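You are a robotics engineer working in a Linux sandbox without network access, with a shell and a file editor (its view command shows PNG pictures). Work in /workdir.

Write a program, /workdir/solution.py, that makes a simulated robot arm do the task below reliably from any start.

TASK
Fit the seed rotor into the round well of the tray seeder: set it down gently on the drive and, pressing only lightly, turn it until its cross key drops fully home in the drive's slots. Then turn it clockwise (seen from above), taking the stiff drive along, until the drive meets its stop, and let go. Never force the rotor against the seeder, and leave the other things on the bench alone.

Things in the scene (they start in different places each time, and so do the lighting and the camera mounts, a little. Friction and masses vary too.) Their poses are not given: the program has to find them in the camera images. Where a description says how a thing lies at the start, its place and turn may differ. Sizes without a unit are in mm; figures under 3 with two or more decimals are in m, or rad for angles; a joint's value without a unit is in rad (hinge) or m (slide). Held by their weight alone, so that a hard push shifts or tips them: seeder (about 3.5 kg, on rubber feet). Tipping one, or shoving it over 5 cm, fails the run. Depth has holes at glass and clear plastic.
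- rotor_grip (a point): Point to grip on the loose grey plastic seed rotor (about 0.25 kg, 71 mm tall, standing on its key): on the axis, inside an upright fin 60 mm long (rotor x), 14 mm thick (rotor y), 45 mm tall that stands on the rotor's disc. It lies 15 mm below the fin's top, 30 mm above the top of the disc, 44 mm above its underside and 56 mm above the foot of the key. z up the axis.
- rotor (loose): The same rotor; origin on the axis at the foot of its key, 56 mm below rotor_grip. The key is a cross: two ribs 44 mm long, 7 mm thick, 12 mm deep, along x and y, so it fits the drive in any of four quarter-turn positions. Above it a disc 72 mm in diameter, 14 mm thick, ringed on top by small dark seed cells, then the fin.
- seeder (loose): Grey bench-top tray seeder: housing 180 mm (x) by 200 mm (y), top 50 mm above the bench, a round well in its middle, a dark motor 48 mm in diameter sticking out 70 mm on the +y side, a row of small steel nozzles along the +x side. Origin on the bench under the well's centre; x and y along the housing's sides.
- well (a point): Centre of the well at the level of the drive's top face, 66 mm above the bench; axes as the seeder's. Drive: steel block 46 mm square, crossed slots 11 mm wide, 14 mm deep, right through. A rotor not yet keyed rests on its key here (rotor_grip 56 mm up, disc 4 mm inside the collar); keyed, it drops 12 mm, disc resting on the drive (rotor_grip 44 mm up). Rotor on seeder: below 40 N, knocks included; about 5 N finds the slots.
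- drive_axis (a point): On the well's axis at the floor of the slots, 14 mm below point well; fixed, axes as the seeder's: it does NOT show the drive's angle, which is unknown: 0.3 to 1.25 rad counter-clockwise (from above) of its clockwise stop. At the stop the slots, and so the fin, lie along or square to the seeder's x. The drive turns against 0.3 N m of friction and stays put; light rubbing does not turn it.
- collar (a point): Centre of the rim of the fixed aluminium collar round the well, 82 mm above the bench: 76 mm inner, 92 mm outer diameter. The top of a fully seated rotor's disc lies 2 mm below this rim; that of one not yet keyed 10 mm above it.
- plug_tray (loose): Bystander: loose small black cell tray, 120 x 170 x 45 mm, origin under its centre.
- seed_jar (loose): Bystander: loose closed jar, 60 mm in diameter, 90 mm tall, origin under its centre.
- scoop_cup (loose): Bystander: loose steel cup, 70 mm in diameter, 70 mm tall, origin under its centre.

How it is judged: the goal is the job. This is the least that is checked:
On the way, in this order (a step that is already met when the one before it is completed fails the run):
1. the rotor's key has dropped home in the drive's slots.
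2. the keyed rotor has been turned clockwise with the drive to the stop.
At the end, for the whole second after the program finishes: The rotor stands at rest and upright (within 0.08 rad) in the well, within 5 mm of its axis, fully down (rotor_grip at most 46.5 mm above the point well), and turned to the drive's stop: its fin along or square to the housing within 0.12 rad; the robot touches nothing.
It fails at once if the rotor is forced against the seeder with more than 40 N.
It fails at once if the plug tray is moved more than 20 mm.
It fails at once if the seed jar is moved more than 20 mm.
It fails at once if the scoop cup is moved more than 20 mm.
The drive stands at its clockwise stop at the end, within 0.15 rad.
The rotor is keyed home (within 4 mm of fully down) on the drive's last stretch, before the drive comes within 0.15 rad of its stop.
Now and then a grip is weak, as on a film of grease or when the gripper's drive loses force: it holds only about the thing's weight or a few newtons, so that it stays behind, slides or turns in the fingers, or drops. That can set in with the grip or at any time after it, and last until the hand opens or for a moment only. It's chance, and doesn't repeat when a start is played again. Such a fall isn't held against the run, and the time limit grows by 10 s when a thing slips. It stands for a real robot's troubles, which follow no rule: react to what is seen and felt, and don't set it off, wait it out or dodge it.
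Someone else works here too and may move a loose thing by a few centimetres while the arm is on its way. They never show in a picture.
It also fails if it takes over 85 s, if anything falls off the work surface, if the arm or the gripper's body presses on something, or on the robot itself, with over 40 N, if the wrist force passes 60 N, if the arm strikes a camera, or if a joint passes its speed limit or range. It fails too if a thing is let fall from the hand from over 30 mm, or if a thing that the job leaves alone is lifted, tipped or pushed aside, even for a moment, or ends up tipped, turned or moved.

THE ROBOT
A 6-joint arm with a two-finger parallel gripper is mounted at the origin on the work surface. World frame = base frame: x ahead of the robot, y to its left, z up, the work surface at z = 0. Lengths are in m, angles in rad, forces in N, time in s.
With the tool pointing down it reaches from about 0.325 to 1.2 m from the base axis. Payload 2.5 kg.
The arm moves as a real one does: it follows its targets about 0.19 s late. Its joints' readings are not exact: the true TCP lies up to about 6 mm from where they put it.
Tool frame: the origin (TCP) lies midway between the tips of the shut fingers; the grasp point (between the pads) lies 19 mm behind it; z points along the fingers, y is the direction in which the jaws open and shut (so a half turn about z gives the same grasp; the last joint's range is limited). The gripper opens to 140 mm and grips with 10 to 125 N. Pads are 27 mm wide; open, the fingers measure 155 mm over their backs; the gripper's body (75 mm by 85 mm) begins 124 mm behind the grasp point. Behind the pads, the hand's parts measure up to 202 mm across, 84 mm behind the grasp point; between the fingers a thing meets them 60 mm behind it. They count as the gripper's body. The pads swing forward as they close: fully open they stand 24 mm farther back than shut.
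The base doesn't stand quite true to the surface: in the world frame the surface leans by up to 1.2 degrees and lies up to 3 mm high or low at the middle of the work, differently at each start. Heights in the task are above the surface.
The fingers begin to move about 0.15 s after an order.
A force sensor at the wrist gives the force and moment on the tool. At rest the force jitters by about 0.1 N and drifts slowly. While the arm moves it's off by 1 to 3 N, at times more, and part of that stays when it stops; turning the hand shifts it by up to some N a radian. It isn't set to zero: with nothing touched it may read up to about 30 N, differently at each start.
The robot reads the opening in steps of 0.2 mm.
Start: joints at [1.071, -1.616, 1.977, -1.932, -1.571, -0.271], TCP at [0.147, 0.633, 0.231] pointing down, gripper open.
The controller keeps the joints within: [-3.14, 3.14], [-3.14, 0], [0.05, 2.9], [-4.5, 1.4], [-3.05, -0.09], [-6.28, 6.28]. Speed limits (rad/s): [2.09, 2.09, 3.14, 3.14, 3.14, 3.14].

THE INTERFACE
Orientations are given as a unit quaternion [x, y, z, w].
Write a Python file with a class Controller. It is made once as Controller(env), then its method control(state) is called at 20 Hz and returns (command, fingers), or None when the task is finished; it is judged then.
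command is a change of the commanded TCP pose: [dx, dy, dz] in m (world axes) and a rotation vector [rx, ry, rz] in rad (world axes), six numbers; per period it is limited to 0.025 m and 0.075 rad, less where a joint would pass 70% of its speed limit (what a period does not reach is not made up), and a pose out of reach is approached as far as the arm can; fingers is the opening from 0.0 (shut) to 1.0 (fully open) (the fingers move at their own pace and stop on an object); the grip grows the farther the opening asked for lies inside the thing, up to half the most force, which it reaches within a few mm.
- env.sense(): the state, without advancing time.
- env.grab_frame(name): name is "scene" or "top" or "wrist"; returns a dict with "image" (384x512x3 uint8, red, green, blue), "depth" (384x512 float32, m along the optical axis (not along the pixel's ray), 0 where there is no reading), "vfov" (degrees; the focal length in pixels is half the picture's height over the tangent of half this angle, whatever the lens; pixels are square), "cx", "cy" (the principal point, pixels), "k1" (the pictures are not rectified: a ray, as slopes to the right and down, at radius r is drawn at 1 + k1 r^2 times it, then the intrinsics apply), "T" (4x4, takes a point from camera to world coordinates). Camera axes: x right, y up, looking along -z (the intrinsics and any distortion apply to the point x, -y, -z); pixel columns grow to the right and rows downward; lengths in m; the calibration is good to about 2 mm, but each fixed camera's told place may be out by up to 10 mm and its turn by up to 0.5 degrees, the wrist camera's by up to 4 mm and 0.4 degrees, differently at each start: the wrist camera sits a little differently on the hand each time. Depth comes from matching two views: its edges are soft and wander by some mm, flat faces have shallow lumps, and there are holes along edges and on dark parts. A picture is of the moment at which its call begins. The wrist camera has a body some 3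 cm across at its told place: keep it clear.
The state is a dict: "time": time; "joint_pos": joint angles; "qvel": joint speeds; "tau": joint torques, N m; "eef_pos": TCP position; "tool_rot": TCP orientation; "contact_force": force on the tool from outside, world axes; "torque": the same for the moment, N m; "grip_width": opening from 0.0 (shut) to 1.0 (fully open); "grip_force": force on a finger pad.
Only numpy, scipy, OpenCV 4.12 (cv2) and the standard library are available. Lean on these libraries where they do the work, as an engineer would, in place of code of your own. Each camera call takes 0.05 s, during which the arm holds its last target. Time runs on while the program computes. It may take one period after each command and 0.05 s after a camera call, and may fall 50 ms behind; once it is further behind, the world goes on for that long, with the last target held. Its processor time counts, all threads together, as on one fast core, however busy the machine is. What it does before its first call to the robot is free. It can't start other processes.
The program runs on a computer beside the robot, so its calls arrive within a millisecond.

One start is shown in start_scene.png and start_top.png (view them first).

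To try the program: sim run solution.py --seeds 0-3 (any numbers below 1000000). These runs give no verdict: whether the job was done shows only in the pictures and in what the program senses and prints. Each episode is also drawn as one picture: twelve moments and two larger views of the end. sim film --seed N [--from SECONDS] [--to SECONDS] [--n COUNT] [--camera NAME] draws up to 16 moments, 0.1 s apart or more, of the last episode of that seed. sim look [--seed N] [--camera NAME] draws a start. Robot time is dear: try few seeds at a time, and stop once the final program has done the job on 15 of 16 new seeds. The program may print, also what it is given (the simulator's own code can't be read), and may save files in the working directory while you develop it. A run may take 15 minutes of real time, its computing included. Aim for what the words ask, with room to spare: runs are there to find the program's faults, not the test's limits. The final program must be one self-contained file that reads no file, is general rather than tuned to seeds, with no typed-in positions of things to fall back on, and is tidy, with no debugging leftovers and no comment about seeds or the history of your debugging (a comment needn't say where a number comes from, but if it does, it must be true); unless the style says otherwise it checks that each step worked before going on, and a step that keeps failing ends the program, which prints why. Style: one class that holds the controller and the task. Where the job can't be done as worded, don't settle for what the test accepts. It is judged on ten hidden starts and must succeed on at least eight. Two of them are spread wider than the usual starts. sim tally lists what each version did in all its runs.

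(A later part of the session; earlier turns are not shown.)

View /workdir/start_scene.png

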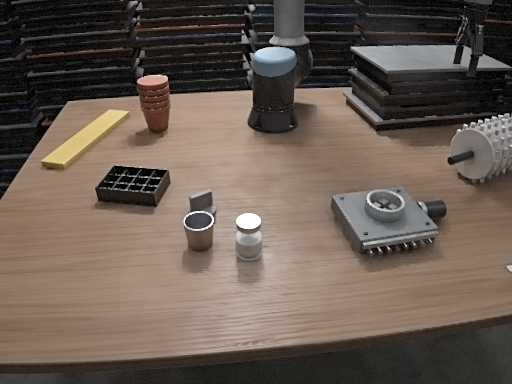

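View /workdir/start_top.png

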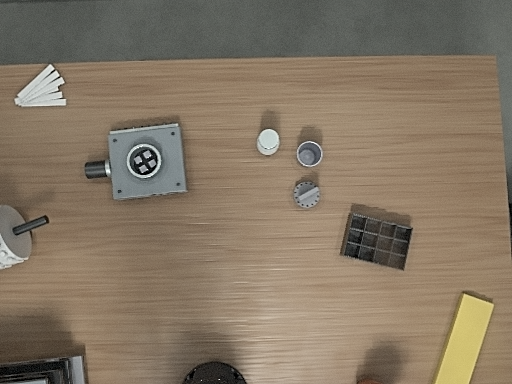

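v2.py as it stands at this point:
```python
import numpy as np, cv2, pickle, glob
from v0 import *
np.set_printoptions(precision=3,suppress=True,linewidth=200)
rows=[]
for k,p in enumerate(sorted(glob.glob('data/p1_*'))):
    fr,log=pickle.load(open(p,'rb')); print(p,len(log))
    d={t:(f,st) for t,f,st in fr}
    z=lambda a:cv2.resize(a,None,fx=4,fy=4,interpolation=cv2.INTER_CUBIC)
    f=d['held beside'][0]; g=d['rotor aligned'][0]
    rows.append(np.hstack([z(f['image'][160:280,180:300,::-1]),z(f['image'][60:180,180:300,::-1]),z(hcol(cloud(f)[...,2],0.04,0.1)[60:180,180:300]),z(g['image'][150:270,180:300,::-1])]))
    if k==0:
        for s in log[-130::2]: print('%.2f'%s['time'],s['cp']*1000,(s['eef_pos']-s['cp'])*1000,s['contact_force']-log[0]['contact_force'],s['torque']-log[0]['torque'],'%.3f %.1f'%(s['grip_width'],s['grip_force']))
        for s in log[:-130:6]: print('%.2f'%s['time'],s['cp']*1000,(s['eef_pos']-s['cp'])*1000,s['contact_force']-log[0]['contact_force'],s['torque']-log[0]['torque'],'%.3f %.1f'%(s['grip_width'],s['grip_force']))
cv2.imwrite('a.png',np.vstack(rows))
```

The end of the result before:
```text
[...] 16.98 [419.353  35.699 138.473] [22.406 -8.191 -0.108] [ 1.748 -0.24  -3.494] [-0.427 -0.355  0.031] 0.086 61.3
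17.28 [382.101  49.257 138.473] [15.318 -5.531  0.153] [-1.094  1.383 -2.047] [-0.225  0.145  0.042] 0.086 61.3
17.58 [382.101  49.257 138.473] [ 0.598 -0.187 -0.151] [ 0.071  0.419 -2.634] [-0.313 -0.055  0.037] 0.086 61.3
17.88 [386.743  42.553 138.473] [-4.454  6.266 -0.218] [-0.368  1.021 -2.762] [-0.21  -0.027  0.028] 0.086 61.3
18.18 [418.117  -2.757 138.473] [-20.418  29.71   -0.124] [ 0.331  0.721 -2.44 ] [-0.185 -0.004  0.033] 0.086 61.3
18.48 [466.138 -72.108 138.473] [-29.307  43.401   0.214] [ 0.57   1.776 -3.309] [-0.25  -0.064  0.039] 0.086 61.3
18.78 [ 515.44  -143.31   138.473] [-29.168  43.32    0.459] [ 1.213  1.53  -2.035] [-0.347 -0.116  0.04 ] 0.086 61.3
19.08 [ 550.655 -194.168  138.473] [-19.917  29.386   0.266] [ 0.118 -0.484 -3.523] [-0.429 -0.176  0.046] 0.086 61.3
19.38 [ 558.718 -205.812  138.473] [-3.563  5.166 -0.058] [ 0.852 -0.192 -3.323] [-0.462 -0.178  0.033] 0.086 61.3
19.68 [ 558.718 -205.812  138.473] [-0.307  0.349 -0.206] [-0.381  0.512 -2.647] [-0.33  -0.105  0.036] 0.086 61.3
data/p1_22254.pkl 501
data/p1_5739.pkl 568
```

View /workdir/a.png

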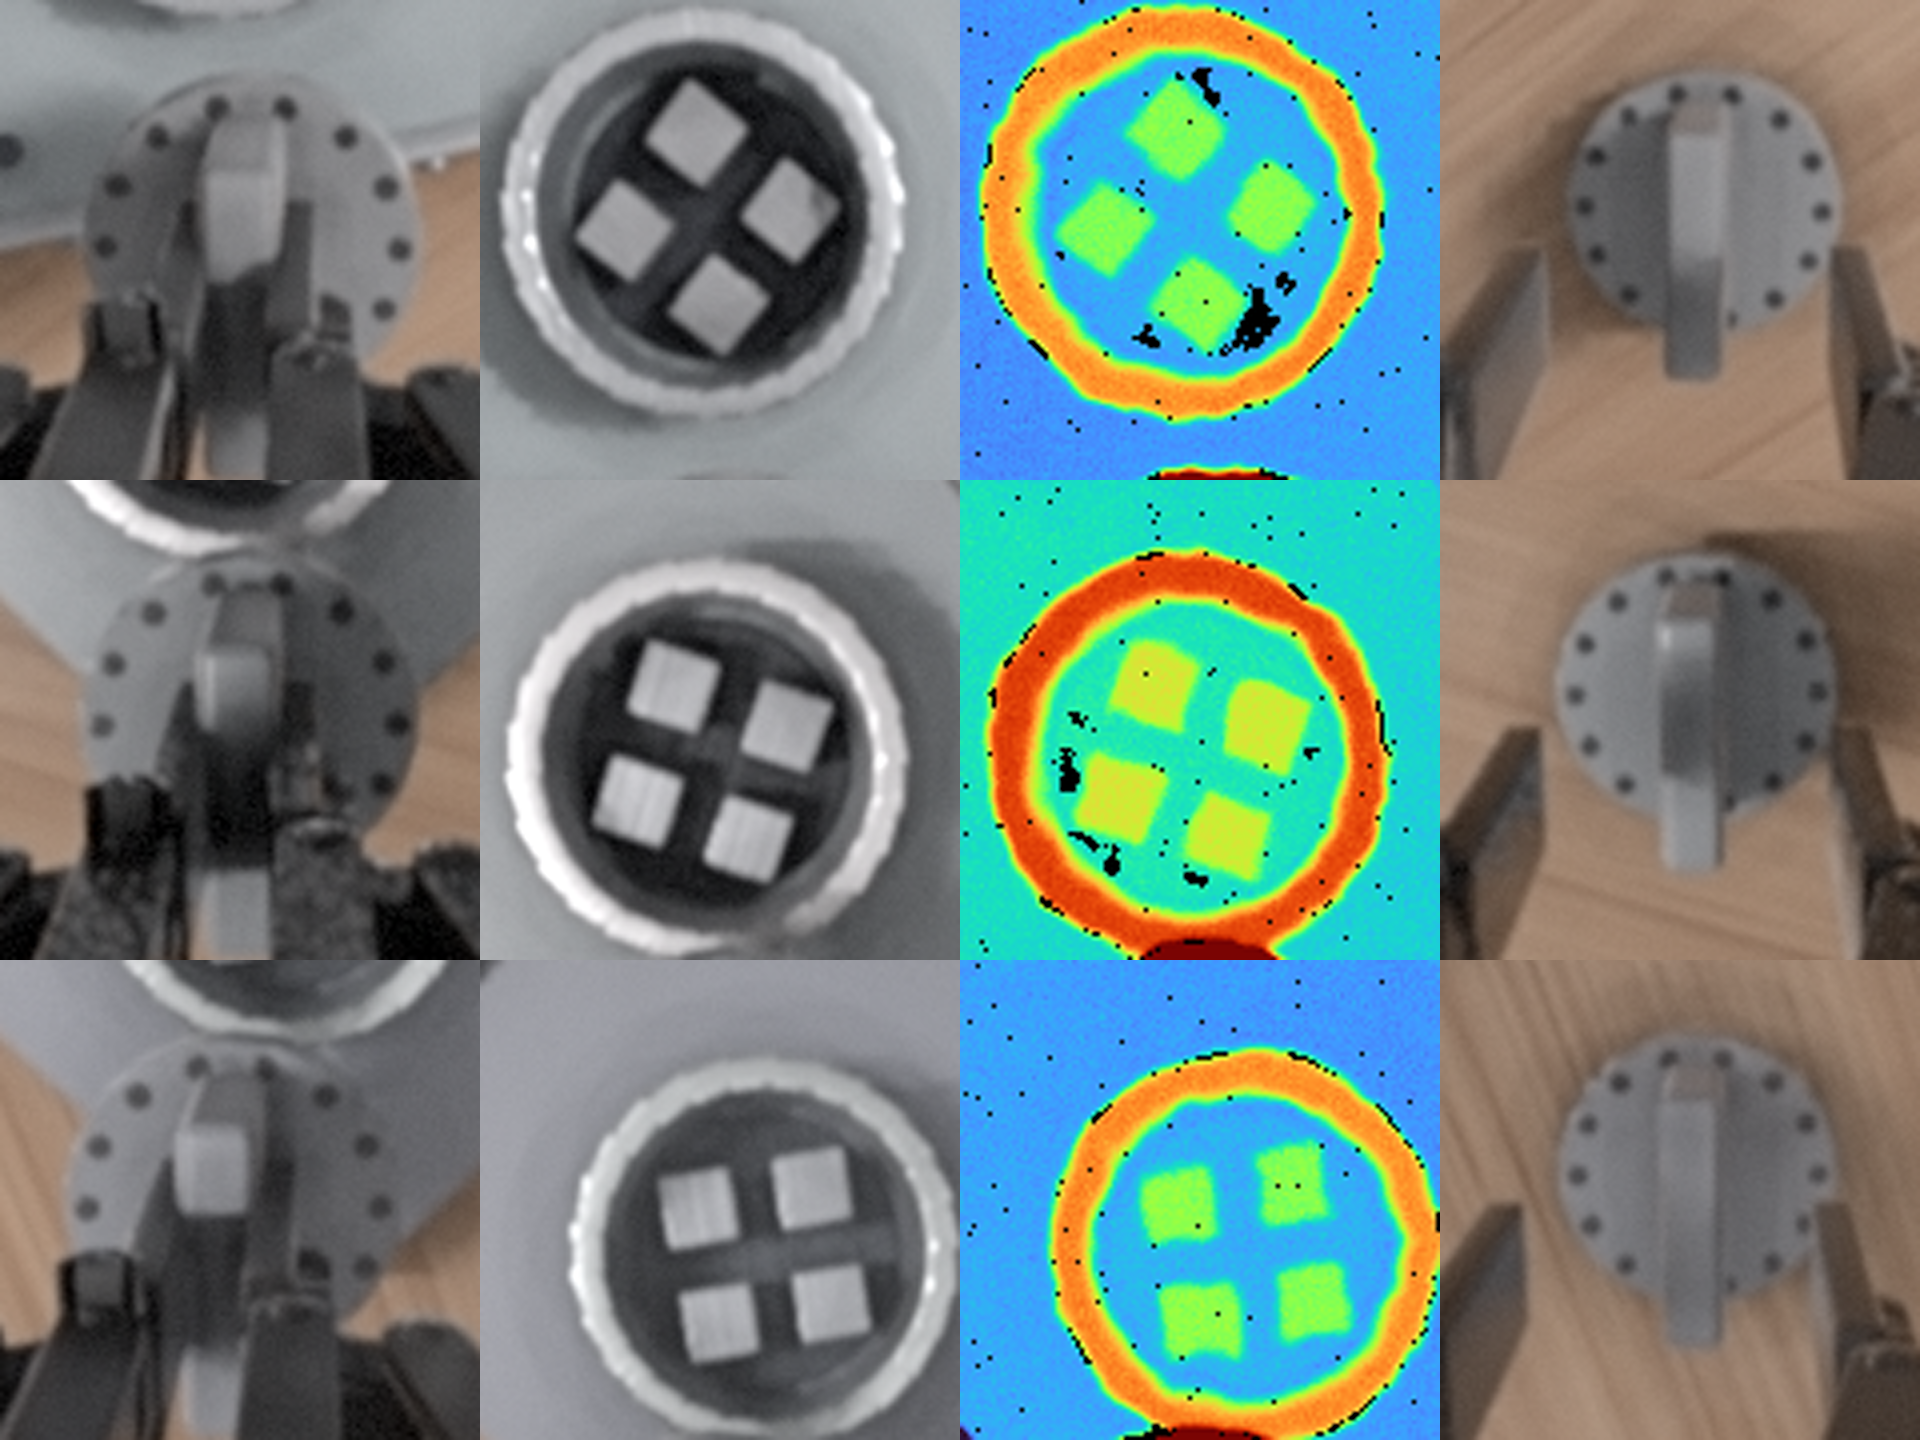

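```bash
cd /workdir; cat > solution.py <<'E'
"""Fit the seed rotor into the tray seeder and turn the drive to its stop.

Poses are 4x4 matrices; lengths are in m, angles in rad, forces in N. Motions
are generators that set the target pose and yield once per control period. A
step whose check fails raises RuntimeError: the hand then puts the rotor down,
looks at it afresh and carries on from what it sees.
"""
import cv2
import numpy as np
from numpy.linalg import inv, norm
from scipy import ndimage, optimize
from scipy.spatial.transform import Rotation


class Controller:
    PERIOD = 0.05
    LAG = 0.19
    ATTEMPTS = 6
    QUARTER = np.pi / 2

    # Rotor: heights above the foot of its key, and half sizes.
    KEY_DEPTH = 0.012
    DISC_TOP = 0.026
    FIN_TOP = 0.071
    GRIP_TCP = 0.037
    DISC_RADIUS = 0.036
    FIN_HALF = (0.030, 0.007)
    CELL_COUNT = 14
    CELL_RING = 0.0315

    # Seeder: heights above the bench, and half sizes.
    HOUSING_TOP = 0.050
    DRIVE_TOP = 0.066
    RIM_TOP = 0.082
    HOUSING_HALF = (0.090, 0.100)
    COLLAR_RADII = (0.038, 0.046)
    DRIVE_HALF = 0.023
    SLOT_HALF = 0.0055
    KEY_PLAY = 0.09

    # Hand.
    JAWS_OPEN = 0.3
    JAWS_ON_FIN = (0.06, 0.115)
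    FIRM_GRIP = 25.0
    TRAVEL_HEIGHT = 0.17
    CARRY_HEIGHT = 0.105

    # Contact.
    TOUCH_FORCE = 2.5
    PRESS_FORCE = 5.0
    FORCE_LIMIT = 22.0
    TORQUE_LIMIT = 0.65

    def __init__(self, env):
        self.env = env
        self.state = env.sense()
        self.target = self._tool()
        self.jaws = 1.0
        self.rays = {}
        self.mount = np.eye(4)      # correction to the wrist camera's told place, tool frame
        self.seeder = None
        self.slot_angle = None      # counter-clockwise of the stop
        self.rotor = None           # where it was last seen or felt
        self.held = None            # the rotor in the tool frame
        self.stop_felt = False
        self.force_zero = np.zeros(3)
        self.torque_zero = np.zeros(3)
        self.steps = self._task()

    def control(self, state):
        self.state = state
        before = self.target.copy()
        try:
            next(self.steps)
        except StopIteration:
            return None
        except RuntimeError as why:
            self._say(f"giving up: {why}")
            return None
        turn = Rotation.from_matrix(self.target[:3, :3] @ before[:3, :3].T).as_rotvec()
        return np.r_[self.target[:3, 3] - before[:3, 3], turn], self.jaws

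    # ---------------------------------------------------------------- the task

    def _task(self):
        self._survey()
        yield from self._move(self._pose((0, 0, 0.1)) @ self.target, settle=False)
        yield from self._calibrate()
        for attempt in range(self.ATTEMPTS + 1):
            yield from self._locate_rotor()
            if self._job_done():
                self._say("done: the rotor is home and the drive is at its stop")
                return
            if attempt == self.ATTEMPTS:
                raise RuntimeError("the rotor is not fitted after all attempts")
            try:
                yield from self._fit_rotor()
            except RuntimeError as why:
                self._say(f"attempt {attempt + 1} broken off: {why}")
                yield from self._put_down()
            yield from self._release()

    def _fit_rotor(self):
        """Grip the rotor and do whatever part of the job remains."""
        in_well, keyed = self._in_well(), self._keyed()
        yield from self._grip()
        if not in_well:
            yield from self._lift()
            yield from self._carry()
        if not keyed:
            yield from self._set_on_drive()
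            yield from self._find_slots()
            yield from self._sink_home()
        yield from self._turn_to_stop()

    def _survey(self):
        """Find the seeder and the rotor roughly, with the top camera."""
        view = self._look("top")
        self.seeder, misfit = self._match_heights(view, self._seeder_relief, view["centre"], 0.6)
        if misfit > 0.018:
            raise RuntimeError("the top camera shows no seeder")
        self.rotor, misfit = self._match_heights(view, self._rotor_relief, view["centre"], 0.6)
        if misfit > 0.014:
            raise RuntimeError("the top camera shows no rotor")

    def _calibrate(self):
        """Measure the seeder from three sides; what turns with the hand is camera mount error."""
        yaw = self._yaw(self.target)
        above = self._view_pose(self.seeder, yaw, self.target[2, 3])
        yield from self._move(above, settle=False)
        self.jaws = self.JAWS_OPEN
        for sense in (-1, 1, -1):
            tools, seen = [], []
            for turn in (0, sense * self.QUARTER, sense * self.QUARTER):
                yaw += turn
                yield from self._move(self._view_pose(self.seeder, yaw, 0.125))
                yield from self._measure_seeder()
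                tools.append(self._tool())
                seen.append(inv(tools[-1]) @ self.seeder)

            def mount(x):
                return self._pose((x[0], x[1], 0), (x[2], x[3], 0))

            def corrected(x):
                return np.array([t @ mount(x) @ s for t, s in zip(tools, seen)])

            def spread(x):
                poses = corrected(x)
                marks = np.c_[poses[:, :3, 3] + self.DRIVE_TOP * poses[:, :3, 2], 0.1 * poses[:, :3, 2]]
                return (marks - marks.mean(0)).ravel()

            fit = optimize.least_squares(spread, np.zeros(4))
            self._say(f"mount {np.round(fit.x * 1000, 2)} spread {np.abs(fit.fun).max() * 1000:.2f}")
            if np.abs(fit.fun).max() < 0.0015:
                poses = corrected(fit.x)
                self.mount = mount(fit.x)
                self.seeder = self._pose(poses[:, :3, 3].mean(0),
                                         Rotation.from_matrix(poses[:, :3, :3]).mean().as_rotvec())
                return
        raise RuntimeError("the views of the seeder do not agree")

    def _measure_seeder(self):
        """With the well in view, update the seeder's pose and the angle of the slots."""
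        for _ in range(3):
            view = self._look("wrist")
            rough = self._rough_seeder(view)
            if rough is not None:
                self.seeder = rough
                found = self._fine_seeder(view, rough)
                if found is not None:
                    self.seeder, self.slot_angle = found
                    self._say(f"seeder {np.round(self.seeder[:3, 3] * 1000, 1)} yaw {self._yaw(self.seeder):.3f} slots {self.slot_angle:.3f}")
                    return
            height = (inv(self.seeder) @ self.target)[2, 3]
            yield from self._move(self._view_pose(self.seeder, self._yaw(self.target), height))
        raise RuntimeError("the wrist camera cannot make out the seeder's drive")

    def _locate_rotor(self):
        """Find the rotor with the wrist camera, looking wider if it is not where expected."""
        yaw = self._yaw(self.target)
        if not self._in_well():
            yaw += self._wrap(self._yaw(self.rotor) - yaw, np.pi)
        yield from self._rise(self.TRAVEL_HEIGHT)
        for turn, height in ((0, self.TRAVEL_HEIGHT), (self.QUARTER, 0.24), (np.pi, 0.3), (-self.QUARTER, 0.3)):
            yield from self._move(self._view_pose(self.rotor, yaw + turn, height))
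            view = self._look("wrist")
            self._follow_seeder(view)
            rotor = self._find_rotor(view)
            if rotor is not None:
                self.rotor = rotor
                self._say(f"rotor on seeder {np.round((inv(self.seeder) @ rotor)[:3, 3] * 1000, 1)} angle {self._angle_to_stop(rotor):.3f} tilt {self._tilt(rotor):.3f}")
                return
        raise RuntimeError("the rotor is not to be seen standing anywhere near")

    def _grip(self):
        """Line up over the fin, make sure that it is still there, go down and close on it."""
        for _ in range(3):
            grasp = self._grasp_pose()
            yield from self._move(grasp @ self._pose((0, 0, -0.055)), speed=0.2)
            expected = self.rotor
            rotor = self._find_rotor(self._look("wrist"))
            if rotor is None:
                raise RuntimeError("the rotor is not under the hand")
            self.rotor = rotor
            if norm(rotor[:3, 3] - expected[:3, 3]) < 0.004:
                break
        else:
            raise RuntimeError("the rotor does not stay in place")
        yield from self._tare()
        yield from self._move(self._grasp_pose(), speed=0.07, guard=self._check_free)
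        yield from self._tare()
        for self.jaws in np.r_[np.linspace(0.16, 0.08, 8), np.zeros(8)]:
            yield
        self.held = inv(self._tool()) @ self.rotor
        self._check_grip()
        self._measure_held()

    def _lift(self):
        """Raise the rotor a little to see that it comes along, then up to carrying height."""
        yield from self._move(self._pose(0.012 * self.seeder[:3, 2]) @ self.target, speed=0.1)
        self._check_grip()
        if self._measure_held() > 0.003:
            raise RuntimeError("the rotor slid in the fingers on lifting")
        x, y, z = self._on_seeder()[:3, 3]
        pose = self._held_at((x, y, max(z, self.CARRY_HEIGHT)), self._yaw(self._on_seeder()))
        yield from self._move(pose, speed=0.2, settle=False, guard=self._check_grip)

    def _carry(self):
        """Bring the rotor over the well, its key a little clockwise of the slots."""
        for _ in range(3):
            angle = self._yaw(self._on_seeder())
            angle += self._wrap(self.slot_angle - 0.28 - angle, self.QUARTER)
            yield from self._move(self._held_at((0, 0, self.CARRY_HEIGHT), angle),
                                  speed=0.22, guard=self._check_grip)
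            if not self._follow_seeder(self._look("wrist")):
                self._measure_held()
                return
            self._say("the seeder has been moved")
            height = (inv(self.seeder) @ self.target)[2, 3]
            yield from self._move(self._view_pose(self.seeder, self._yaw(self.target), height, 0.085),
                                  speed=0.2, guard=self._check_grip)
            yield from self._measure_seeder()
        raise RuntimeError("the seeder does not stay in place")

    def _set_on_drive(self):
        """Lower the rotor into the collar until its key rests on the drive."""
        if self._on_seeder()[2, 3] > self.RIM_TOP:
            pose = self._held_at((0, 0, self.DRIVE_TOP + 0.009), self._yaw(self._on_seeder()))
            yield from self._move(pose, speed=0.06, guard=self._check_grip)
            if self._measure_held() > 0.001:
                centred = self._held_at((0, 0, self._on_seeder()[2, 3]), self._yaw(self._on_seeder()))
                yield from self._move(centred, speed=0.02, guard=self._check_grip)
            yield from self._tare()
        yield from self._lower(self.DRIVE_TOP - 0.003, slow_below=self.DRIVE_TOP + 0.002)
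        self._measure_held()
        height = self._on_seeder()[2, 3] - self.DRIVE_TOP
        self._say(f"set down {height * 1000:.1f} mm above the drive")
        if height > 0.0025:
            raise RuntimeError("the disc has caught on the collar")

    def _find_slots(self):
        """Press lightly and turn counter-clockwise, away from the stop, until the key falls in."""
        start = self._on_seeder()[2, 3]
        if start < self.DRIVE_TOP - 0.002:
            return
        turned = 0.0
        while self._on_seeder()[2, 3] > start - 0.0008:
            if turned > self.QUARTER + 0.3:
                raise RuntimeError("the key does not find the slots")
            self._check_contact()
            press = self._force()[2]
            to_slots = self._wrap(self.slot_angle - self._yaw(self._on_seeder()), self.QUARTER)
            if press < 0.3 * self.PRESS_FORCE:
                sink, spin = 0.0015, 0.05
            else:
                sink, spin = 1e-4 * (self.PRESS_FORCE - press), 0.12 if abs(to_slots) < 0.3 else 0.3
            if abs(self._torque()) > 0.18:
                spin = 0.0
            turned += max(spin, 0.05) * self.PERIOD
            self._drive(sink, spin)
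            yield
        self._say(f"slots found at {self._angle_to_stop(self.rotor):.3f}")

    def _sink_home(self):
        """Follow the key down the slots until the disc rests on the drive."""
        home = self.DRIVE_TOP - self.KEY_DEPTH
        for wiggle in (0.0, 0.03, -0.06):
            yield from self._spin(wiggle, 0.1)
            yield from self._lower(home - 0.003, slow_below=home + 0.002)
            slid = self._measure_held()
            self._say(f"sunk to {(self._on_seeder()[2, 3] - home) * 1000:.1f} mm above home")
            if self._keyed():
                return
            if slid > 0.003:
                break
        raise RuntimeError("the key has not dropped home")

    def _turn_to_stop(self):
        """Turn clockwise until the torque rises above the drive's friction."""
        yield from self._ease_off()
        running = []
        spin = 0.0
        for _ in range(int(15 / self.PERIOD)):
            self._check_contact()
            left = self._angle_to_stop(self.rotor) + self.KEY_PLAY
            torque = self._torque()
            if left > 0.08 and torque > 0.12:
                running.append(torque)
            friction = np.median(running[-20:]) if running else 0.35
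            if left < 0.08 and torque > friction + 0.13:
                break
            if left < -0.12:
                raise RuntimeError("the drive's stop was not felt")
            taking_up_play = not running
            wanted = 0.15 if taking_up_play else 0.4
            spin = min(spin + 0.04, wanted, max(0.06, 1.5 * (left - 0.08)))
            self._drive(0.0, -spin, slack=4.0)
            yield
        else:
            raise RuntimeError("the drive does not turn")
        self.stop_felt = True
        self._say(f"stop felt at {left:.3f} torque {torque:.2f} friction {friction:.2f}")
        # Turning back by the key's play leaves the drive at its stop and the fin square.
        yield from self._spin(self.KEY_PLAY + spin * self.LAG, 0.3)
        yield from self._wait(0.3)

    def _put_down(self):
        """After a failed step, see that a rotor still in the fingers rests on something."""
        yield from self._wait(0.3)
        if self.held is None or self.state["grip_width"] < self.JAWS_ON_FIN[0]:
            return
        try:
            self._measure_held()
            if not self._in_well():
                yield from self._tare()
                yield from self._lower(-0.003, slow_below=0.004, guard=lambda: None)
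        except RuntimeError as why:
            self._say(f"while putting the rotor down: {why}")

    def _release(self):
        """Open the fingers and draw them off the fin."""
        for self.jaws in np.r_[np.linspace(0.08, 0.14, 5), np.full(6, self.JAWS_OPEN)]:
            yield
        self.held = None
        yield from self._move(self.target @ self._pose((0, 0, -0.05)), speed=0.15, settle=False)

    # ------------------------------------------------------------------ checks

    def _in_well(self):
        x, y, z = (inv(self.seeder) @ self.rotor)[:3, 3]
        return np.hypot(x, y) < 0.004 and z < self.DRIVE_TOP + 0.0025 and self._tilt(self.rotor) < 0.08

    def _keyed(self):
        height = (inv(self.seeder) @ self.rotor)[2, 3]
        return self._in_well() and height < self.DRIVE_TOP - self.KEY_DEPTH + 0.002

    def _job_done(self):
        return self.stop_felt and self._keyed() and abs(self._angle_to_stop(self.rotor)) < 0.07

    def _check_free(self):
        if norm(self._force()) > 10.0:
            self.target = self.target @ self._pose((0, 0, -0.015))
            raise RuntimeError("the fingers met something on the way down")

    def _check_grip(self):
        low, high = self.JAWS_ON_FIN
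        if self.state["grip_width"] < low:
            raise RuntimeError("the rotor is not in the fingers")
        self.rotor = self._tool() @ self.held
        if self.state["grip_width"] > high:
            raise RuntimeError("the fin is askew in the fingers")

    def _check_contact(self):
        self._check_grip()
        if norm(self._force()) > self.FORCE_LIMIT or abs(self._torque()) > self.TORQUE_LIMIT:
            self.target = self._pose((0, 0, 0.0005)) @ self._tool()
            raise RuntimeError("the rotor meets too much resistance")

    def _say(self, text):
        print(f"[{self.state['time']:5.1f} s] {text}")

    # ------------------------------------------------------------------ motion

    def _wait(self, seconds):
        for _ in range(round(seconds / self.PERIOD)):
            yield

    def _move(self, goal, speed=0.4, settle=True, guard=lambda: None):
        """Move the TCP smoothly along a straight line; `speed` is the peak speed."""
        start = self.target
        shift = goal[:3, 3] - start[:3, 3]
        turn = Rotation.from_matrix(goal[:3, :3] @ start[:3, :3].T).as_rotvec()
        seconds = max(1.5 * norm(shift) / speed, 1.5 * norm(turn) / 1.2, np.sqrt(6 * norm(shift) / 1.5))
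        for u in np.linspace(0, 1, int(seconds / self.PERIOD) + 3)[1:]:
            guard()
            share = u * u * (3 - 2 * u)
            self.target = self._pose((0, 0, 0), share * turn) @ start
            self.target[:3, 3] = start[:3, 3] + share * shift
            yield
        if not settle:
            return
        for _ in range(30):
            guard()
            error = inv(self.target) @ self._tool()
            if norm(error[:3, 3]) < 0.0008 and np.abs(self.state["qvel"]).max() < 0.012:
                return
            yield
        if norm(error[:3, 3]) > 0.003:
            self.target = self._tool()
            raise RuntimeError("the arm does not reach its target")

    def _rise(self, height):
        lack = height - (inv(self.seeder) @ self.target)[2, 3]
        if lack > 0:
            yield from self._move(self._pose((0, 0, lack)) @ self.target, settle=False)

    def _drive(self, sink, spin, slack=2.0):
        """One period along and about the rotor's axis, giving way to side forces over `slack`."""
        side = self._force()[:2]
        give = np.clip(1.5e-4 * (side - np.clip(side, -slack, slack)), -0.002, 0.002)
        shift = self.seeder[:3, :3] @ np.r_[give, -sink] * self.PERIOD
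        turn = self._pose(turn=(0, 0, spin * self.PERIOD))
        self.target = self._pose(shift) @ self.target @ self.held @ turn @ inv(self.held)

    def _spin(self, angle, rate):
        count = int(np.ceil(abs(angle) / rate / self.PERIOD))
        for _ in range(count):
            self._drive(0.0, angle / count / self.PERIOD, slack=4.0)
            yield

    def _lower(self, floor, slow_below, guard=None):
        """Lower the rotor until it touches, or its foot is at height `floor`."""
        speed = 0.0
        while self._force()[2] < self.TOUCH_FORCE:
            (guard or self._check_contact)()
            height = (inv(self.seeder) @ self.target @ self.held)[2, 3]
            if height < floor:
                break
            speed = 0.004 if height > slow_below else 0.002
            torque = self._torque()
            self._drive(speed, 0.5 * (torque - np.clip(torque, -0.05, 0.05)))
            yield
        self._drive(-speed * self.LAG / self.PERIOD, 0.0)
        yield from self._wait(0.2)

    def _ease_off(self):
        """Take the pressure off the seated disc so that it does not rub."""
        self._drive(-0.0005 / self.PERIOD, 0.0)
        yield from self._wait(0.3)

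    def _tare(self):
        readings = []
        for _ in range(3):
            yield
            readings.append(np.r_[self.state["contact_force"], self.state["torque"]])
        self.force_zero, self.torque_zero = np.split(np.mean(readings, axis=0), 2)

    def _force(self):
        """Force on the tool since the last tare, along the seeder's axes."""
        return (self.state["contact_force"] - self.force_zero) @ self.seeder[:3, :3]

    def _torque(self):
        """Counter-clockwise moment on the tool since the last tare."""
        return (self.state["torque"] - self.torque_zero) @ self.seeder[:3, 2]

    # ---------------------------------------------------------------- geometry

    @staticmethod
    def _pose(place=(0, 0, 0), turn=(0, 0, 0)):
        pose = np.eye(4)
        pose[:3, :3] = cv2.Rodrigues(np.array(turn, float))[0]
        pose[:3, 3] = place
        return pose

    @staticmethod
    def _apply(pose, points):
        return points @ pose[:3, :3].T + pose[:3, 3]

    @staticmethod
    def _yaw(pose):
        return np.arctan2(pose[1, 0], pose[0, 0])

    @staticmethod
    def _wrap(angle, period):
        return (angle + period / 2) % period - period / 2

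    def _tool(self):
        return self._pose(self.state["eef_pos"], Rotation.from_quat(self.state["tool_rot"]).as_rotvec())

    def _tilt(self, pose):
        return np.arccos(np.clip(pose[:3, 2] @ self.seeder[:3, 2], -1, 1))

    def _level(self, pose, pivot):
        """The pose turned square to the bench about the point `pivot` up its axis."""
        local = inv(self.seeder) @ pose @ self._pose((0, 0, pivot))
        return self.seeder @ self._pose(local[:3, 3] - (0, 0, pivot), (0, 0, self._yaw(local)))

    def _angle_to_stop(self, pose):
        """How far a cross (key or slots) lies counter-clockwise of the stop."""
        return (self._yaw(inv(self.seeder) @ pose) + 0.15) % self.QUARTER - 0.15

    def _on_seeder(self):
        """Pose of the held rotor in the seeder's frame."""
        return inv(self.seeder) @ self._tool() @ self.held

    def _held_at(self, place, angle):
        """Tool pose that holds the rotor upright at a place and angle in the seeder's frame."""
        return self.seeder @ self._pose(place, (0, 0, angle)) @ inv(self.held)

    def _view_pose(self, thing, yaw, height, back=0.055):
        """Tool pose, pointing down, from which the thing shows ahead of the fingers."""
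        place = self._apply(self.seeder, (inv(self.seeder) @ thing)[:3, 3] * (1, 1, 0))
        return self._pose(place, (0, 0, yaw)) @ self._pose((-back, 0, height), (np.pi, 0, 0))

    def _grasp_pose(self):
        """Of the two grips on the fin, the one nearer to how the hand is turned."""
        grips = [self.rotor @ self._pose((0, 0, self.GRIP_TCP), axis) for axis in np.pi * np.eye(3)[:2]]
        return max(grips, key=lambda grip: grip[:3, 0] @ self.target[:3, 0])

    # ------------------------------------------------------------------ vision

    def _look(self, name):
        """Take a picture; add a world point for each pixel (NaN in holes)."""
        self.state = self.env.sense()
        view = dict(self.env.grab_frame(name))
        depth = view["depth"]
        view["focal"] = focal = depth.shape[0] / 2 / np.tan(np.radians(view["vfov"]) / 2)
        if name not in self.rays:
            pixels = np.dstack(np.indices(depth.shape, dtype=np.float32)[::-1]).reshape(-1, 1, 2)
            matrix = np.array([[focal, 0, view["cx"]], [0, focal, view["cy"]], [0, 0, 1]])
            slopes = cv2.undistortPoints(pixels, matrix, np.array([view["k1"], 0, 0, 0]))
            self.rays[name] = np.dstack([slopes.reshape(*depth.shape, 2) * (1, -1), -np.ones(depth.shape)])
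        view["tool"] = tool = self._tool()
        if name == "wrist":
            view["T"] = tool @ self.mount @ inv(tool) @ view["T"]
        view["points"] = self._apply(view["T"], self.rays[name] * np.where(depth > 0, depth, np.nan)[..., None])
        view["grey"] = cv2.cvtColor(view["image"], cv2.COLOR_RGB2GRAY).astype(np.float32)
        view["bench"], view["centre"] = self._fit_bench(view["points"][::6, ::6].reshape(-1, 3))
        return view

    def _fit_bench(self, points):
        """A frame on the bench's surface, and the middle of the part in view."""
        near = np.abs(points[:, 2]) < 0.035
        if near.sum() < 100:
            raise RuntimeError("the camera does not see the bench")
        points = points[near]
        rows = np.c_[points[:, :2], np.ones(len(points))]
        keep = slice(None)
        for tolerance in (0.012, 0.007, 0.005, 0.004):
            a, b, c = plane = np.linalg.lstsq(rows[keep], points[keep, 2], rcond=None)[0]
            keep = np.abs(rows @ plane - points[:, 2]) < tolerance
        return self._pose((0, 0, c), (b, -a, 0)), points[keep].mean(0)

    def _seeder_relief(self, x, y):
        """Heights of the seeder seen from above, and where they count."""
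        margin = np.maximum(np.abs(x) - self.HOUSING_HALF[0], np.abs(y) - self.HOUSING_HALF[1])
        radius = np.hypot(x, y)
        heights = np.select([radius < self.COLLAR_RADII[0], radius < self.COLLAR_RADII[1], margin < 0],
                            [0.06, self.RIM_TOP, self.HOUSING_TOP])
        return heights, margin < 0.02

    def _rotor_relief(self, x, y):
        """Heights of the standing rotor seen from above, and where they count."""
        fin = (np.abs(x) < self.FIN_HALF[0]) & (np.abs(y) < self.FIN_HALF[1])
        radius = np.hypot(x, y)
        return np.select([fin, radius < self.DISC_RADIUS], [self.FIN_TOP, self.DISC_TOP]), radius < 0.048

    def _match_heights(self, view, relief, centre, reach, ceiling=0.13):
        """Best place and turn for a relief within `reach` of `centre`, and the rms misfit."""
        cell = 0.004
        size = int(2 * reach / cell)
        corner = centre[:2] - reach
        points = self._apply(inv(view["bench"]), view["points"].reshape(-1, 3))
        points = points[(points[:, 2] > -0.03) & (points[:, 2] < ceiling)]
        cells = np.round((points[:, :2] - corner) / cell).astype(int)
        inside = ((cells >= 0) & (cells < size)).all(1)
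        heights = np.full((size, size), -1.0)
        np.maximum.at(heights, tuple(cells[inside].T), points[inside, 2])
        known = (heights > -1).astype(np.float32)
        heights = np.maximum(heights, 0).astype(np.float32)

        def correlate(image, kernel):
            return cv2.filter2D(image, -1, kernel.astype(np.float32), borderType=cv2.BORDER_CONSTANT)

        x, y = np.mgrid[-40:41, -40:41] * cell
        best = (np.inf, None, None)
        for yaw in np.arange(18) * np.pi / 18:
            model, counts = relief(x * np.cos(yaw) + y * np.sin(yaw), y * np.cos(yaw) - x * np.sin(yaw))
            model = cv2.GaussianBlur(model, (0, 0), 1.0)
            cover = correlate(known, counts) / counts.sum()
            squares = (correlate(heights ** 2, counts) - 2 * correlate(heights, model * counts)
                       + correlate(known, model ** 2 * counts)) / counts.sum()
            misfit = np.where(cover > 0.4, squares / np.maximum(cover, 0.4) + (1 - cover) * 0.01 ** 2, 1.0)
            at = np.unravel_index(misfit.argmin(), misfit.shape)
            if misfit[at] < best[0]:
                best = (misfit[at], corner + cell * np.array(at), yaw)
        misfit, place, yaw = best
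        return view["bench"] @ self._pose((*place, 0), (0, 0, yaw)), np.sqrt(max(misfit, 0))

    def _sample(self, view, layer, points):
        """Values of an image-sized layer where world points are drawn (NaN outside)."""
        local = self._apply(inv(view["T"]), points)
        slopes = local[:, :2] / local[:, 2:] * (-1, 1)
        pixels = slopes * view["focal"] * (1 + view["k1"] * (slopes ** 2).sum(1, keepdims=True))
        rows_columns = (pixels + (view["cx"], view["cy"])).T[::-1]
        return ndimage.map_coordinates(layer, rows_columns, order=1, cval=np.nan)

    def _register(self, view, layer, pose, marks, pattern, turns=(0.0,)):
        """Shift and turn a pose in its plane until the layer best shows the pattern at the marks."""
        def moved(x):
            return pose @ self._pose((x[0], x[1], 0), (0, 0, x[2]))

        def mismatch(x):
            values = self._sample(view, layer, self._apply(moved(x), marks))
            seen = np.isfinite(values)
            if seen.mean() < 0.25 or np.ptp(values[seen]) == 0:
                return 1.0
            return -np.corrcoef(values[seen], pattern[seen])[0, 1]

        start = np.array(min(((0, 0, turn) for turn in turns), key=mismatch))
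        simplex = start + np.r_[np.zeros((1, 3)), np.diag((0.0015, 0.0015, 0.04))]
        fit = optimize.minimize(mismatch, start, method="Nelder-Mead",
                                options={"initial_simplex": simplex, "xatol": 2e-4, "fatol": 1e-4, "maxfev": 120})
        return moved(fit.x), -fit.fun

    @staticmethod
    def _grid(half, step, height):
        ticks = np.arange(-round(half / step), round(half / step) + 1) * step
        x, y = (axis.ravel() for axis in np.meshgrid(ticks, ticks))
        return x, y, np.c_[x, y, np.full(len(x), height)]

    def _rough_seeder(self, view):
        """The seeder's pose from the depth picture of its housing and collar, or None."""
        pose, misfit = self._match_heights(view, self._seeder_relief, self.seeder[:3, 3], 0.24, ceiling=0.088)
        if misfit > 0.018:
            return None
        pose = pose @ self._pose(turn=(0, 0, np.pi * round((self._yaw(self.seeder) - self._yaw(pose)) / np.pi)))
        x, y, z = np.moveaxis(self._apply(inv(pose), view["points"]), -1, 0)
        deck = (np.hypot(x, y) > 0.055) & (np.hypot(x, y) < 0.085) & (np.abs(z - self.HOUSING_TOP) < 0.008)
        if deck.sum() < 200:
            return None
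        rise = np.median(z[deck]) - self.HOUSING_TOP
        pose, z = pose @ self._pose((0, 0, rise)), z - rise
        z[z > self.RIM_TOP + 0.006] = np.nan

        x, y, marks = self._grid(0.116, 0.003, self.HOUSING_TOP)
        margin = np.maximum(np.abs(x) - self.HOUSING_HALF[0], np.abs(y) - self.HOUSING_HALF[1])
        edge = np.abs(margin) < 0.015
        layer = np.clip(z, self.HOUSING_TOP - 0.006, self.HOUSING_TOP - 0.002)
        outline, _ = self._register(view, layer, pose, marks[edge], np.tanh(-margin[edge] / 0.002))

        x, y, marks = self._grid(0.056, 0.002, self.RIM_TOP)
        off_rim = np.abs(np.hypot(x, y) - np.mean(self.COLLAR_RADII))
        ring = off_rim < 0.012
        layer = np.clip(z, self.RIM_TOP - 0.012, self.RIM_TOP - 0.002)
        collar, score = self._register(view, layer, outline, marks[ring], np.tanh((0.004 - off_rim[ring]) / 0.002))
        self._say(f"  rough: misfit {misfit:.4f} collar {score:.2f} rise {rise * 1000:.1f}")
        outline[:3, 3] = collar[:3, 3]
        return outline if score > 0.5 else None

    def _fine_seeder(self, view, pose):
        """The seeder's pose centred on the drive's four lands, and the slots' angle; or None."""
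        x, y, marks = self._grid(0.026, 0.001, self.DRIVE_TOP)
        middle, half = (self.DRIVE_HALF + self.SLOT_HALF) / 2, (self.DRIVE_HALF - self.SLOT_HALF) / 2
        margin = np.maximum(np.abs(np.abs(x) - middle), np.abs(np.abs(y) - middle)) - half
        inside = np.hypot(x, y) < 0.03
        marks, lands = marks[inside], np.tanh(-margin[inside] / 0.001)
        heights = self._apply(inv(pose), view["points"])[..., 2]
        layer = np.clip(np.nan_to_num(heights), self.DRIVE_TOP - 0.014, self.DRIVE_TOP)
        drive, score = self._register(view, layer, pose, marks, lands, np.arange(0, self.QUARTER, 0.1))
        sharp, sharp_score = self._register(view, view["grey"], drive, marks, lands)
        self._say(f"  fine: depth {score:.2f} grey {sharp_score:.2f} {np.round((inv(pose) @ drive)[:2, 3] * 1000, 1)} {np.round((inv(pose) @ sharp)[:2, 3] * 1000, 1)}")
        if sharp_score > 0.7:
            drive = sharp
        elif score < 0.65:
            return None
        local = inv(pose) @ drive
        return pose @ self._pose(local[:3, 3]), self._yaw(local) % self.QUARTER

    def _follow_seeder(self, view):
        """If the picture shows that the seeder has been moved, take its new pose and say so."""
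        if norm(self.seeder[:2, 3] - view["tool"][:2, 3]) > 0.1:
            return False
        pose = self._rough_seeder(view)
        if pose is None:
            return False
        change = inv(self.seeder) @ pose
        self._say(f"  seeder change {np.round(change[:3, 3] * 1000, 1)} {self._yaw(change):.3f}")
        moved = norm(change[:2, 3]) > 0.003 or abs(self._yaw(change)) > 0.04
        if moved:
            self.seeder = self.seeder @ self._pose(change[:3, 3] * (1, 1, 0), (0, 0, self._yaw(change)))
        return moved

    def _rotor_distance(self, points):
        """Signed distance from points in the rotor's frame to its disc and fin."""
        def solid(*gaps):
            gaps = np.array(gaps)
            return norm(np.maximum(gaps, 0), axis=0) + np.minimum(gaps.max(0), 0)

        x, y, z = points.T
        disc = solid(np.hypot(x, y) - self.DISC_RADIUS, np.maximum(self.KEY_DEPTH - z, z - self.DISC_TOP))
        fin = solid(np.abs(x) - self.FIN_HALF[0], np.abs(y) - self.FIN_HALF[1],
                    np.maximum(self.KEY_DEPTH - z, z - self.FIN_TOP))
        return np.minimum(disc, fin)

    def _fit_shape(self, points, guess, count=500, rounds=25):
        """Fit the rotor's shape to points; give the pose and the robust cost of the fit."""
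        pivot = self._pose((0, 0, self.DISC_TOP))
        local = self._apply(inv(guess @ pivot), points[::max(1, len(points) // count)])

        def change(x):
            return self._pose(x[:3], x[3:])

        fit = optimize.least_squares(lambda x: self._rotor_distance(self._apply(pivot @ change(x), local)),
                                     np.zeros(6), loss="cauchy", f_scale=0.0015,
                                     x_scale=np.repeat((0.01, 0.3), 3), max_nfev=rounds, ftol=1e-4)
        return guess @ pivot @ inv(change(fit.x)) @ inv(pivot), fit.cost / len(local)

    def _confirm_rotor(self, view, points, pose):
        """The pose centred on the ring of seed cells, or None if the points are no rotor."""
        local = self._apply(inv(pose), points)
        local = local[(np.hypot(*local[:, :2].T) < 0.042) & (np.abs(local[:, 2] - 0.045) < 0.035)]
        fits = np.abs(self._rotor_distance(local)) < 0.003
        on_disc = fits & (np.abs(local[:, 2] - self.DISC_TOP) < 0.003)
        on_fin = fits & (local[:, 2] > self.DISC_TOP + 0.015)
        self._say(f"  shape: disc {on_disc.sum()} fin {on_fin.sum()} share {fits.sum() / max(len(fits), 1):.2f} tilt {self._tilt(pose):.3f}")
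        if on_disc.sum() < 300 or on_fin.sum() < 50 or fits.mean() < 0.8:
            return None
        if self._tilt(pose) < 0.04:
            pose = self._level(pose, self.DISC_TOP)

        x, y, marks = self._grid(0.036, 0.0008, self.DISC_TOP)
        ring = np.abs(np.hypot(x, y) - self.CELL_RING) < 0.004
        pitch = 2 * np.pi / self.CELL_COUNT
        along = self.CELL_RING * (np.arctan2(y, x) % pitch - pitch / 2)
        cells = np.exp(-(along ** 2 + (np.hypot(x, y) - self.CELL_RING) ** 2) / (2 * 0.0017 ** 2))
        dark = cv2.morphologyEx(np.log(view["grey"] + 10), cv2.MORPH_BLACKHAT, np.ones((9, 9), np.uint8))
        heights = self._sample(view, self._apply(inv(pose), view["points"])[..., 2], self._apply(pose, marks))
        ring &= ~(heights > self.DISC_TOP + 0.005)
        sharp, score = self._register(view, dark, pose, marks[ring], cells[ring], (-0.06, 0, 0.06))
        shift = inv(pose) @ sharp
        self._say(f"  cells: {score:.2f} shift {np.round(shift[:2, 3] * 1000, 1)} {self._yaw(shift):.3f}")
        return sharp if score > 0.45 and norm(shift[:2, 3]) < 0.003 else pose

    def _loose_points(self, view):
        """Mask of the pixels that show neither bench, nor seeder, nor hand."""
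        above = self._apply(inv(view["bench"]), view["points"])[..., 2] > 0.008
        x, y, z = np.moveaxis(self._apply(inv(self.seeder), view["points"]), -1, 0)
        radius = np.hypot(x, y)
        housing = (np.abs(x) < self.HOUSING_HALF[0] + 0.006) & (np.abs(y) < self.HOUSING_HALF[1] + 0.006)
        seeder = ((housing & (z < self.HOUSING_TOP + 0.006))
                  | ((radius < self.COLLAR_RADII[1] + 0.005) & (z < self.DRIVE_TOP + 0.005))
                  | ((np.abs(radius - np.mean(self.COLLAR_RADII)) < 0.008) & (z < self.RIM_TOP + 0.004)))
        x, _, z = np.moveaxis(self._apply(inv(view["tool"]), view["points"]), -1, 0)
        hand = (z < -0.045) | ((z < 0.006) & (np.abs(x) < 0.019))
        return above & ~seeder & ~hand

    def _find_rotor(self, view):
        """Pose of a rotor that stands or leans free near its last known place, or None."""
        loose = self._loose_points(view)
        _, labels, stats, _ = cv2.connectedComponentsWithStats(
            cv2.morphologyEx(loose.astype(np.uint8), cv2.MORPH_OPEN, np.ones((3, 3), np.uint8)))
        blobs = [view["points"][labels == k] for k in range(1, len(stats)) if stats[k, cv2.CC_STAT_AREA] > 400]
        blobs.sort(key=lambda blob: norm(np.median(blob, axis=0)[:2] - self.rotor[:2, 3]))
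        upright = [(0, 0, 0)]
        leaning = [(0.6 * np.cos(a), 0.6 * np.sin(a), 0) for a in np.arange(6) * np.pi / 3]
        for leans in (upright, leaning):
            for blob in blobs[:3]:
                middle = np.r_[blob[:, :2].mean(0), np.percentile(blob[:, 2], 95) - 0.03]
                guesses = [self._pose(middle, lean) @ self._pose((0, 0, 0.03 - self.FIN_TOP), (0, 0, yaw))
                           for lean in leans for yaw in np.arange(4) * np.pi / 4]
                pose, _ = min((self._fit_shape(blob, guess, 120, 12) for guess in guesses), key=lambda fit: fit[1])
                pose = self._confirm_rotor(view, view["points"][loose], self._fit_shape(blob, pose)[0])
                if pose is not None:
                    return pose
        return None

    def _measure_held(self):
        """Update how the rotor sits in the fingers; give how far it has shifted."""
        view = self._look("wrist")
        expected = view["tool"] @ self.held
        points = view["points"][self._loose_points(view)]
        local = self._apply(inv(expected), points)
        near = (np.hypot(*local[:, :2].T) < 0.048) & (local[:, 2] > -0.012)
        if near.sum() < 400:
            raise RuntimeError("the camera does not see the rotor in the hand")
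        guess = expected @ self._pose((0, 0, np.percentile(local[near, 2], 35) - self.DISC_TOP))
        pose = self._confirm_rotor(view, points, self._fit_shape(points[near], guess)[0])
        if pose is None:
            raise RuntimeError("the camera does not see the rotor in the hand")
        self.rotor, self.held = pose, inv(view["tool"]) @ pose
        self._say(f"held {np.round(self.held[:3, 3] * 1000, 1)} yaw {self._yaw(self.held):.3f}")
        return norm(pose[:3, 3] - expected[:3, 3])
E
cat > off1.py <<'E'
import numpy as np, pickle, glob, time, cv2
from solution import Controller as C
from numpy.linalg import inv
class Env:
    def sense(s): return s.st
    def grab_frame(s,n): return s.f
for p in sorted(glob.glob('data/p1_*')):
    fr,log=pickle.load(open(p,'rb')); e=Env(); e.st=log[0]; c=C(e); print('=====',p)
    for tag,f,st in fr:
        e.f,e.st=f,st; t=time.process_time(); print('--',tag)
        if tag=='top': c._survey(); print(c.seeder[:3,3],c.rotor[:3,3])
        elif tag.startswith('well') or tag=='held beside':
            v=c._look('wrist'); r=c._rough_seeder(v); c.seeder,a=c._fine_seeder(v,r); print(c.seeder[:3,3]*1000,c._yaw(c.seeder),a,c.seeder[:2,2])
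        elif tag=='held over': c._follow_seeder(c._look('wrist'))
        elif tag.startswith('rotor') and tag!='rotor low':
            c.rotor=c._find_rotor(c._look('wrist')); print(c.rotor[:3,3]*1000,c._yaw(c.rotor))
        if tag=='gripped': c.state=st; c.held=inv(c._tool())@c.rotor
        if c.held is not None: c._measure_held()
        print('cpu %.2f'%(time.process_time()-t))
E
OMP_NUM_THREADS=1 OPENBLAS_NUM_THREADS=1 python3 off1.py
```

```text
===== data/p1_19107.pkl
-- top
[0.4470092  0.02366487 0.00134353] [ 0.54701846 -0.19231637 -0.00115657]
cpu 0.78
-- well far
[  5.4 s]   rough: misfit 0.0156 collar 0.89 rise 0.4
[  5.4 s]   fine: depth 0.97 grey 0.97 [0.1 0.6] [-0.5  0.7]
[438.21051244  23.52464689   1.9844141 ] 2.734170945399387 0.6784565595320672 [-0.00915923 -0.01518116]
cpu 0.34
-- well
[  6.4 s]   rough: misfit 0.0166 collar 0.92 rise 0.4
[  6.4 s]   fine: depth 0.97 grey 0.97 [-0.4  0.5] [-0.5  0.5]
[438.44680774  23.30621959   1.98793389] 2.741057757059862 0.673132962618698 [-0.0091829  -0.01486917]
cpu 0.33
-- rotor far
[  8.5 s]   shape: disc 1596 fin 800 share 0.97 tilt 0.007
[  8.5 s]   cells: 0.94 shift [0.  0.5] -0.011
[ 562.14366117 -207.33697447   -0.61645452] -0.653662381472695
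cpu 0.12
-- rotor
[  9.5 s]   shape: disc 1902 fin 1038 share 0.95 tilt 0.011
[  9.5 s]   cells: 0.94 shift [ 0.1 -0.3] -0.012
[ 5.62255511e+02 -2.07531838e+02 -5.23781363e-01] 2.4917299071344736
cpu 0.11
-- rotor aligned
[ 10.5 s]   shape: disc 2236 fin 1051 share 0.96 tilt 0.002
[ 10.5 s]   cells: 0.95 shift [-0.  -0.3] -0.000
[ 562.45321029 -207.18993363   -0.59390716] 2.489526788307625
cpu 0.11
-- rotor low
cpu 0.00
-- gripped
[ 13.2 s]   shape: disc 2292 fin 596 share 0.97 tilt 0.010
[ 13.2 s]   cells: 0.95 shift [-0.1 -0.2] 0.011
[ 13.2 s] held [-4.1  1.  39.2] yaw 0.004
cpu 0.07
-- lifted
[ 14.2 s]   shape: disc 2237 fin 583 share 0.97 tilt 0.010
[ 14.2 s]   cells: 0.93 shift [0.1 0.1] -0.020
[ 14.2 s] held [-4.   1.  39.1] yaw 0.005
cpu 0.07
-- held beside
[ 15.7 s]   rough: misfit 0.0160 collar 0.90 rise 0.4
[ 15.7 s]   fine: depth 0.97 grey 0.97 [ 0.6 -0.1] [0.2 0.1]
[438.70502787  23.85069482   2.02549153] 2.744206730675797 0.6697552169157484 [-0.00884242 -0.01523983]
[ 15.7 s]   shape: disc 2207 fin 591 share 0.97 tilt 0.011
[ 15.7 s]   cells: 0.91 shift [ 0.  -0.3] 0.012
[ 15.7 s] held [-4.1  1.  39.1] yaw 0.001
cpu 0.44
-- held over
[ 16.7 s]   rough: misfit 0.0153 collar 0.92 rise 0.3
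[ 16.7 s]   seeder change [ 0.5 -0.4  0. ] -0.011
[ 16.7 s]   shape: disc 2230 fin 596 share 0.98 tilt 0.012
[ 16.7 s]   cells: 0.90 shift [-0.1  0.2] -0.020
[ 16.7 s] held [-4.1  0.9 39.2] yaw 0.004
cpu 0.35
===== data/p1_22254.pkl
-- top
[0.62424868 0.1301132  0.01148322] [ 0.54824593 -0.08187067  0.00894885]
cpu 0.73
-- well far
[  5.4 s]   rough: misfit 0.0163 collar 0.94 rise 0.5
[  5.4 s]   fine: depth 0.97 grey 0.98 [-0.1  0.5] [1.1 0.7]
[613.47185731 129.89442929   8.45960137] 2.6668674024282844 0.4748168947596725 [-0.00052826 -0.01611405]
cpu 0.37
-- well
[  6.4 s]   rough: misfit 0.0173 collar 0.92 rise 0.5
[  6.4 s]   fine: depth 0.97 grey 0.97 [0.5 0.1] [1.3 0.3]
[613.79783171 129.69640194   8.49871266] 2.6679283736247443 0.47153516261290324 [-0.00021878 -0.01600177]
cpu 0.32
-- rotor far
[  8.4 s]   shape: disc 1777 fin 790 share 0.97 tilt 0.008
[  8.4 s]   cells: 0.91 shift [-0.2  0.1] -0.058
[540.63631645 -86.13873587   5.1709479 ] 0.3443467807693496
cpu 0.11
-- rotor
[  9.4 s]   shape: disc 2136 fin 1024 share 0.95 tilt 0.007
[  9.4 s]   cells: 0.93 shift [ 0.1 -0.5] -0.022
[540.80726205 -86.44258369   5.37158945] 0.3438713572754912
cpu 0.13
-- rotor aligned
[ 10.4 s]   shape: disc 2328 fin 1076 share 0.96 tilt 0.007
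[ 10.4 s]   cells: 0.95 shift [0.3 0.1] -0.028
[540.95523028 -86.75059579   5.37726621] 0.34408541331834913
cpu 0.12
-- rotor low
cpu 0.00
-- gripped
[ 13.0 s]   shape: disc 2299 fin 600 share 0.97 tilt 0.005
[ 13.0 s]   cells: 0.81 shift [-0.   0.2] -0.005
[ 13.0 s] held [-3.2 -0.6 39. ] yaw 0.006
cpu 0.08
-- lifted
[ 14.1 s]   shape: disc 2256 fin 596 share 0.97 tilt 0.007
[ 14.1 s]   cells: 0.77 shift [0.2 0.1] -0.001
[ 14.1 s] held [-3.1 -0.4 39.1] yaw 0.003
cpu 0.08
-- held beside
[ 15.5 s]   rough: misfit 0.0170 collar 0.92 rise 0.5
[ 15.5 s]   fine: depth 0.98 grey 0.98 [-0.2 -0.1] [ 0.3 -0.7]
[613.63605416 129.6069941    8.41559145] -2.1811597683585866 0.6077554200951458 [-0.00027848 -0.01573059]
[ 15.5 s]   shape: disc 2244 fin 606 share 0.98 tilt 0.005
[ 15.5 s]   cells: 0.85 shift [0. 0.] -0.016
[ 15.5 s] held [-3.1 -0.4 39.1] yaw -0.000
cpu 0.45
-- held over
[ 16.5 s]   rough: misfit 0.0177 collar 0.96 rise 0.5
[ 16.5 s]   seeder change [0.  1.1 0.2] 0.014
[ 16.5 s]   shape: disc 2306 fin 596 share 0.98 tilt 0.010
[ 16.5 s]   cells: 0.81 shift [-0.1 -0.5] 0.000
[ 16.5 s] held [-3.2 -0.3 39.2] yaw -0.008
cpu 0.34
===== data/p1_5739.pkl
-- top
[ 0.66351975  0.19356732 -0.00617097] [ 0.51151935 -0.22243253 -0.00621296]
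cpu 0.77
-- well far
[  5.4 s]   rough: misfit 0.0165 collar 0.91 rise 0.2
[  5.4 s]   fine: depth 0.96 grey 0.96 [-0.5 -0.7] [-1.3 -1.1]
[666.68312115 178.43080186   2.51049075] 0.4697737169508129 0.9375077806568958 [0.01458981 0.00205737]
cpu 0.36
-- well
[  6.4 s]   rough: misfit 0.0171 collar 0.92 rise 0.2
[  6.4 s]   fine: depth 0.98 grey 0.97 [ 0. -0.] [-0.8 -0.3]
[666.72749443 178.41820592   2.33449223] 0.45015668405345827 0.9576606229305981 [0.01466407 0.0022968 ]
cpu 0.35
-- rotor far
[  9.5 s]   shape: disc 1756 fin 765 share 0.98 tilt 0.002
[  9.5 s]   cells: 0.93 shift [0.4 0.1] -0.023
[ 518.95922483 -240.40909667    4.54354405] 1.2389698309080606
cpu 0.13
-- rotor
[ 10.5 s]   shape: disc 1752 fin 973 share 0.96 tilt 0.010
[ 10.5 s]   cells: 0.89 shift [0.3 0.2] 0.039
[ 519.28398789 -240.44915235    4.67203426] 1.236403795618639
cpu 0.11
-- rotor aligned
[ 11.5 s]   shape: disc 2277 fin 1063 share 0.96 tilt 0.001
[ 11.5 s]   cells: 0.92 shift [ 0.1 -0.1] 0.013
[ 519.17777122 -240.28440811    4.43058533] 1.2399215715927316
cpu 0.12
-- rotor low
cpu 0.00
-- gripped
[ 14.1 s]   shape: disc 2223 fin 545 share 0.97 tilt 0.010
[ 14.1 s]   cells: 0.89 shift [ 0.2 -0.9] 0.014
[ 14.1 s] held [-4.3 -3.7 39.3] yaw -0.005
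cpu 0.08
-- lifted
[ 15.1 s]   shape: disc 2096 fin 557 share 0.97 tilt 0.016
[ 15.1 s]   cells: 0.87 shift [ 0.  -1.1] 0.011
[ 15.1 s] held [-4.2 -3.4 39.3] yaw -0.010
cpu 0.07
-- held beside
[ 17.5 s]   rough: misfit 0.0162 collar 0.92 rise 0.2
[ 17.5 s]   fine: depth 0.96 grey 0.97 [0.1 0.2] [-0.7 -0.1]
[666.46122004 178.6988283    2.35618484] 0.44954327145077366 0.9582518410985016 [0.01471833 0.00239581]
[ 17.5 s]   shape: disc 2154 fin 532 share 0.97 tilt 0.010
[ 17.5 s]   cells: 0.79 shift [ 0.  -0.7] 0.014
[ 17.5 s] held [-4.4 -3.2 39.4] yaw -0.015
cpu 0.44
-- held over
[ 18.5 s]   rough: misfit 0.0173 collar 0.94 rise 0.2
[ 18.5 s]   seeder change [0.9 1.6 0.2] -0.007
[ 18.5 s]   shape: disc 2135 fin 540 share 0.97 tilt 0.011
[ 18.5 s]   cells: 0.88 shift [ 0.2 -1.1] 0.022
[ 18.5 s] held [-4.3 -3.2 39.4] yaw -0.011
cpu 0.31
```

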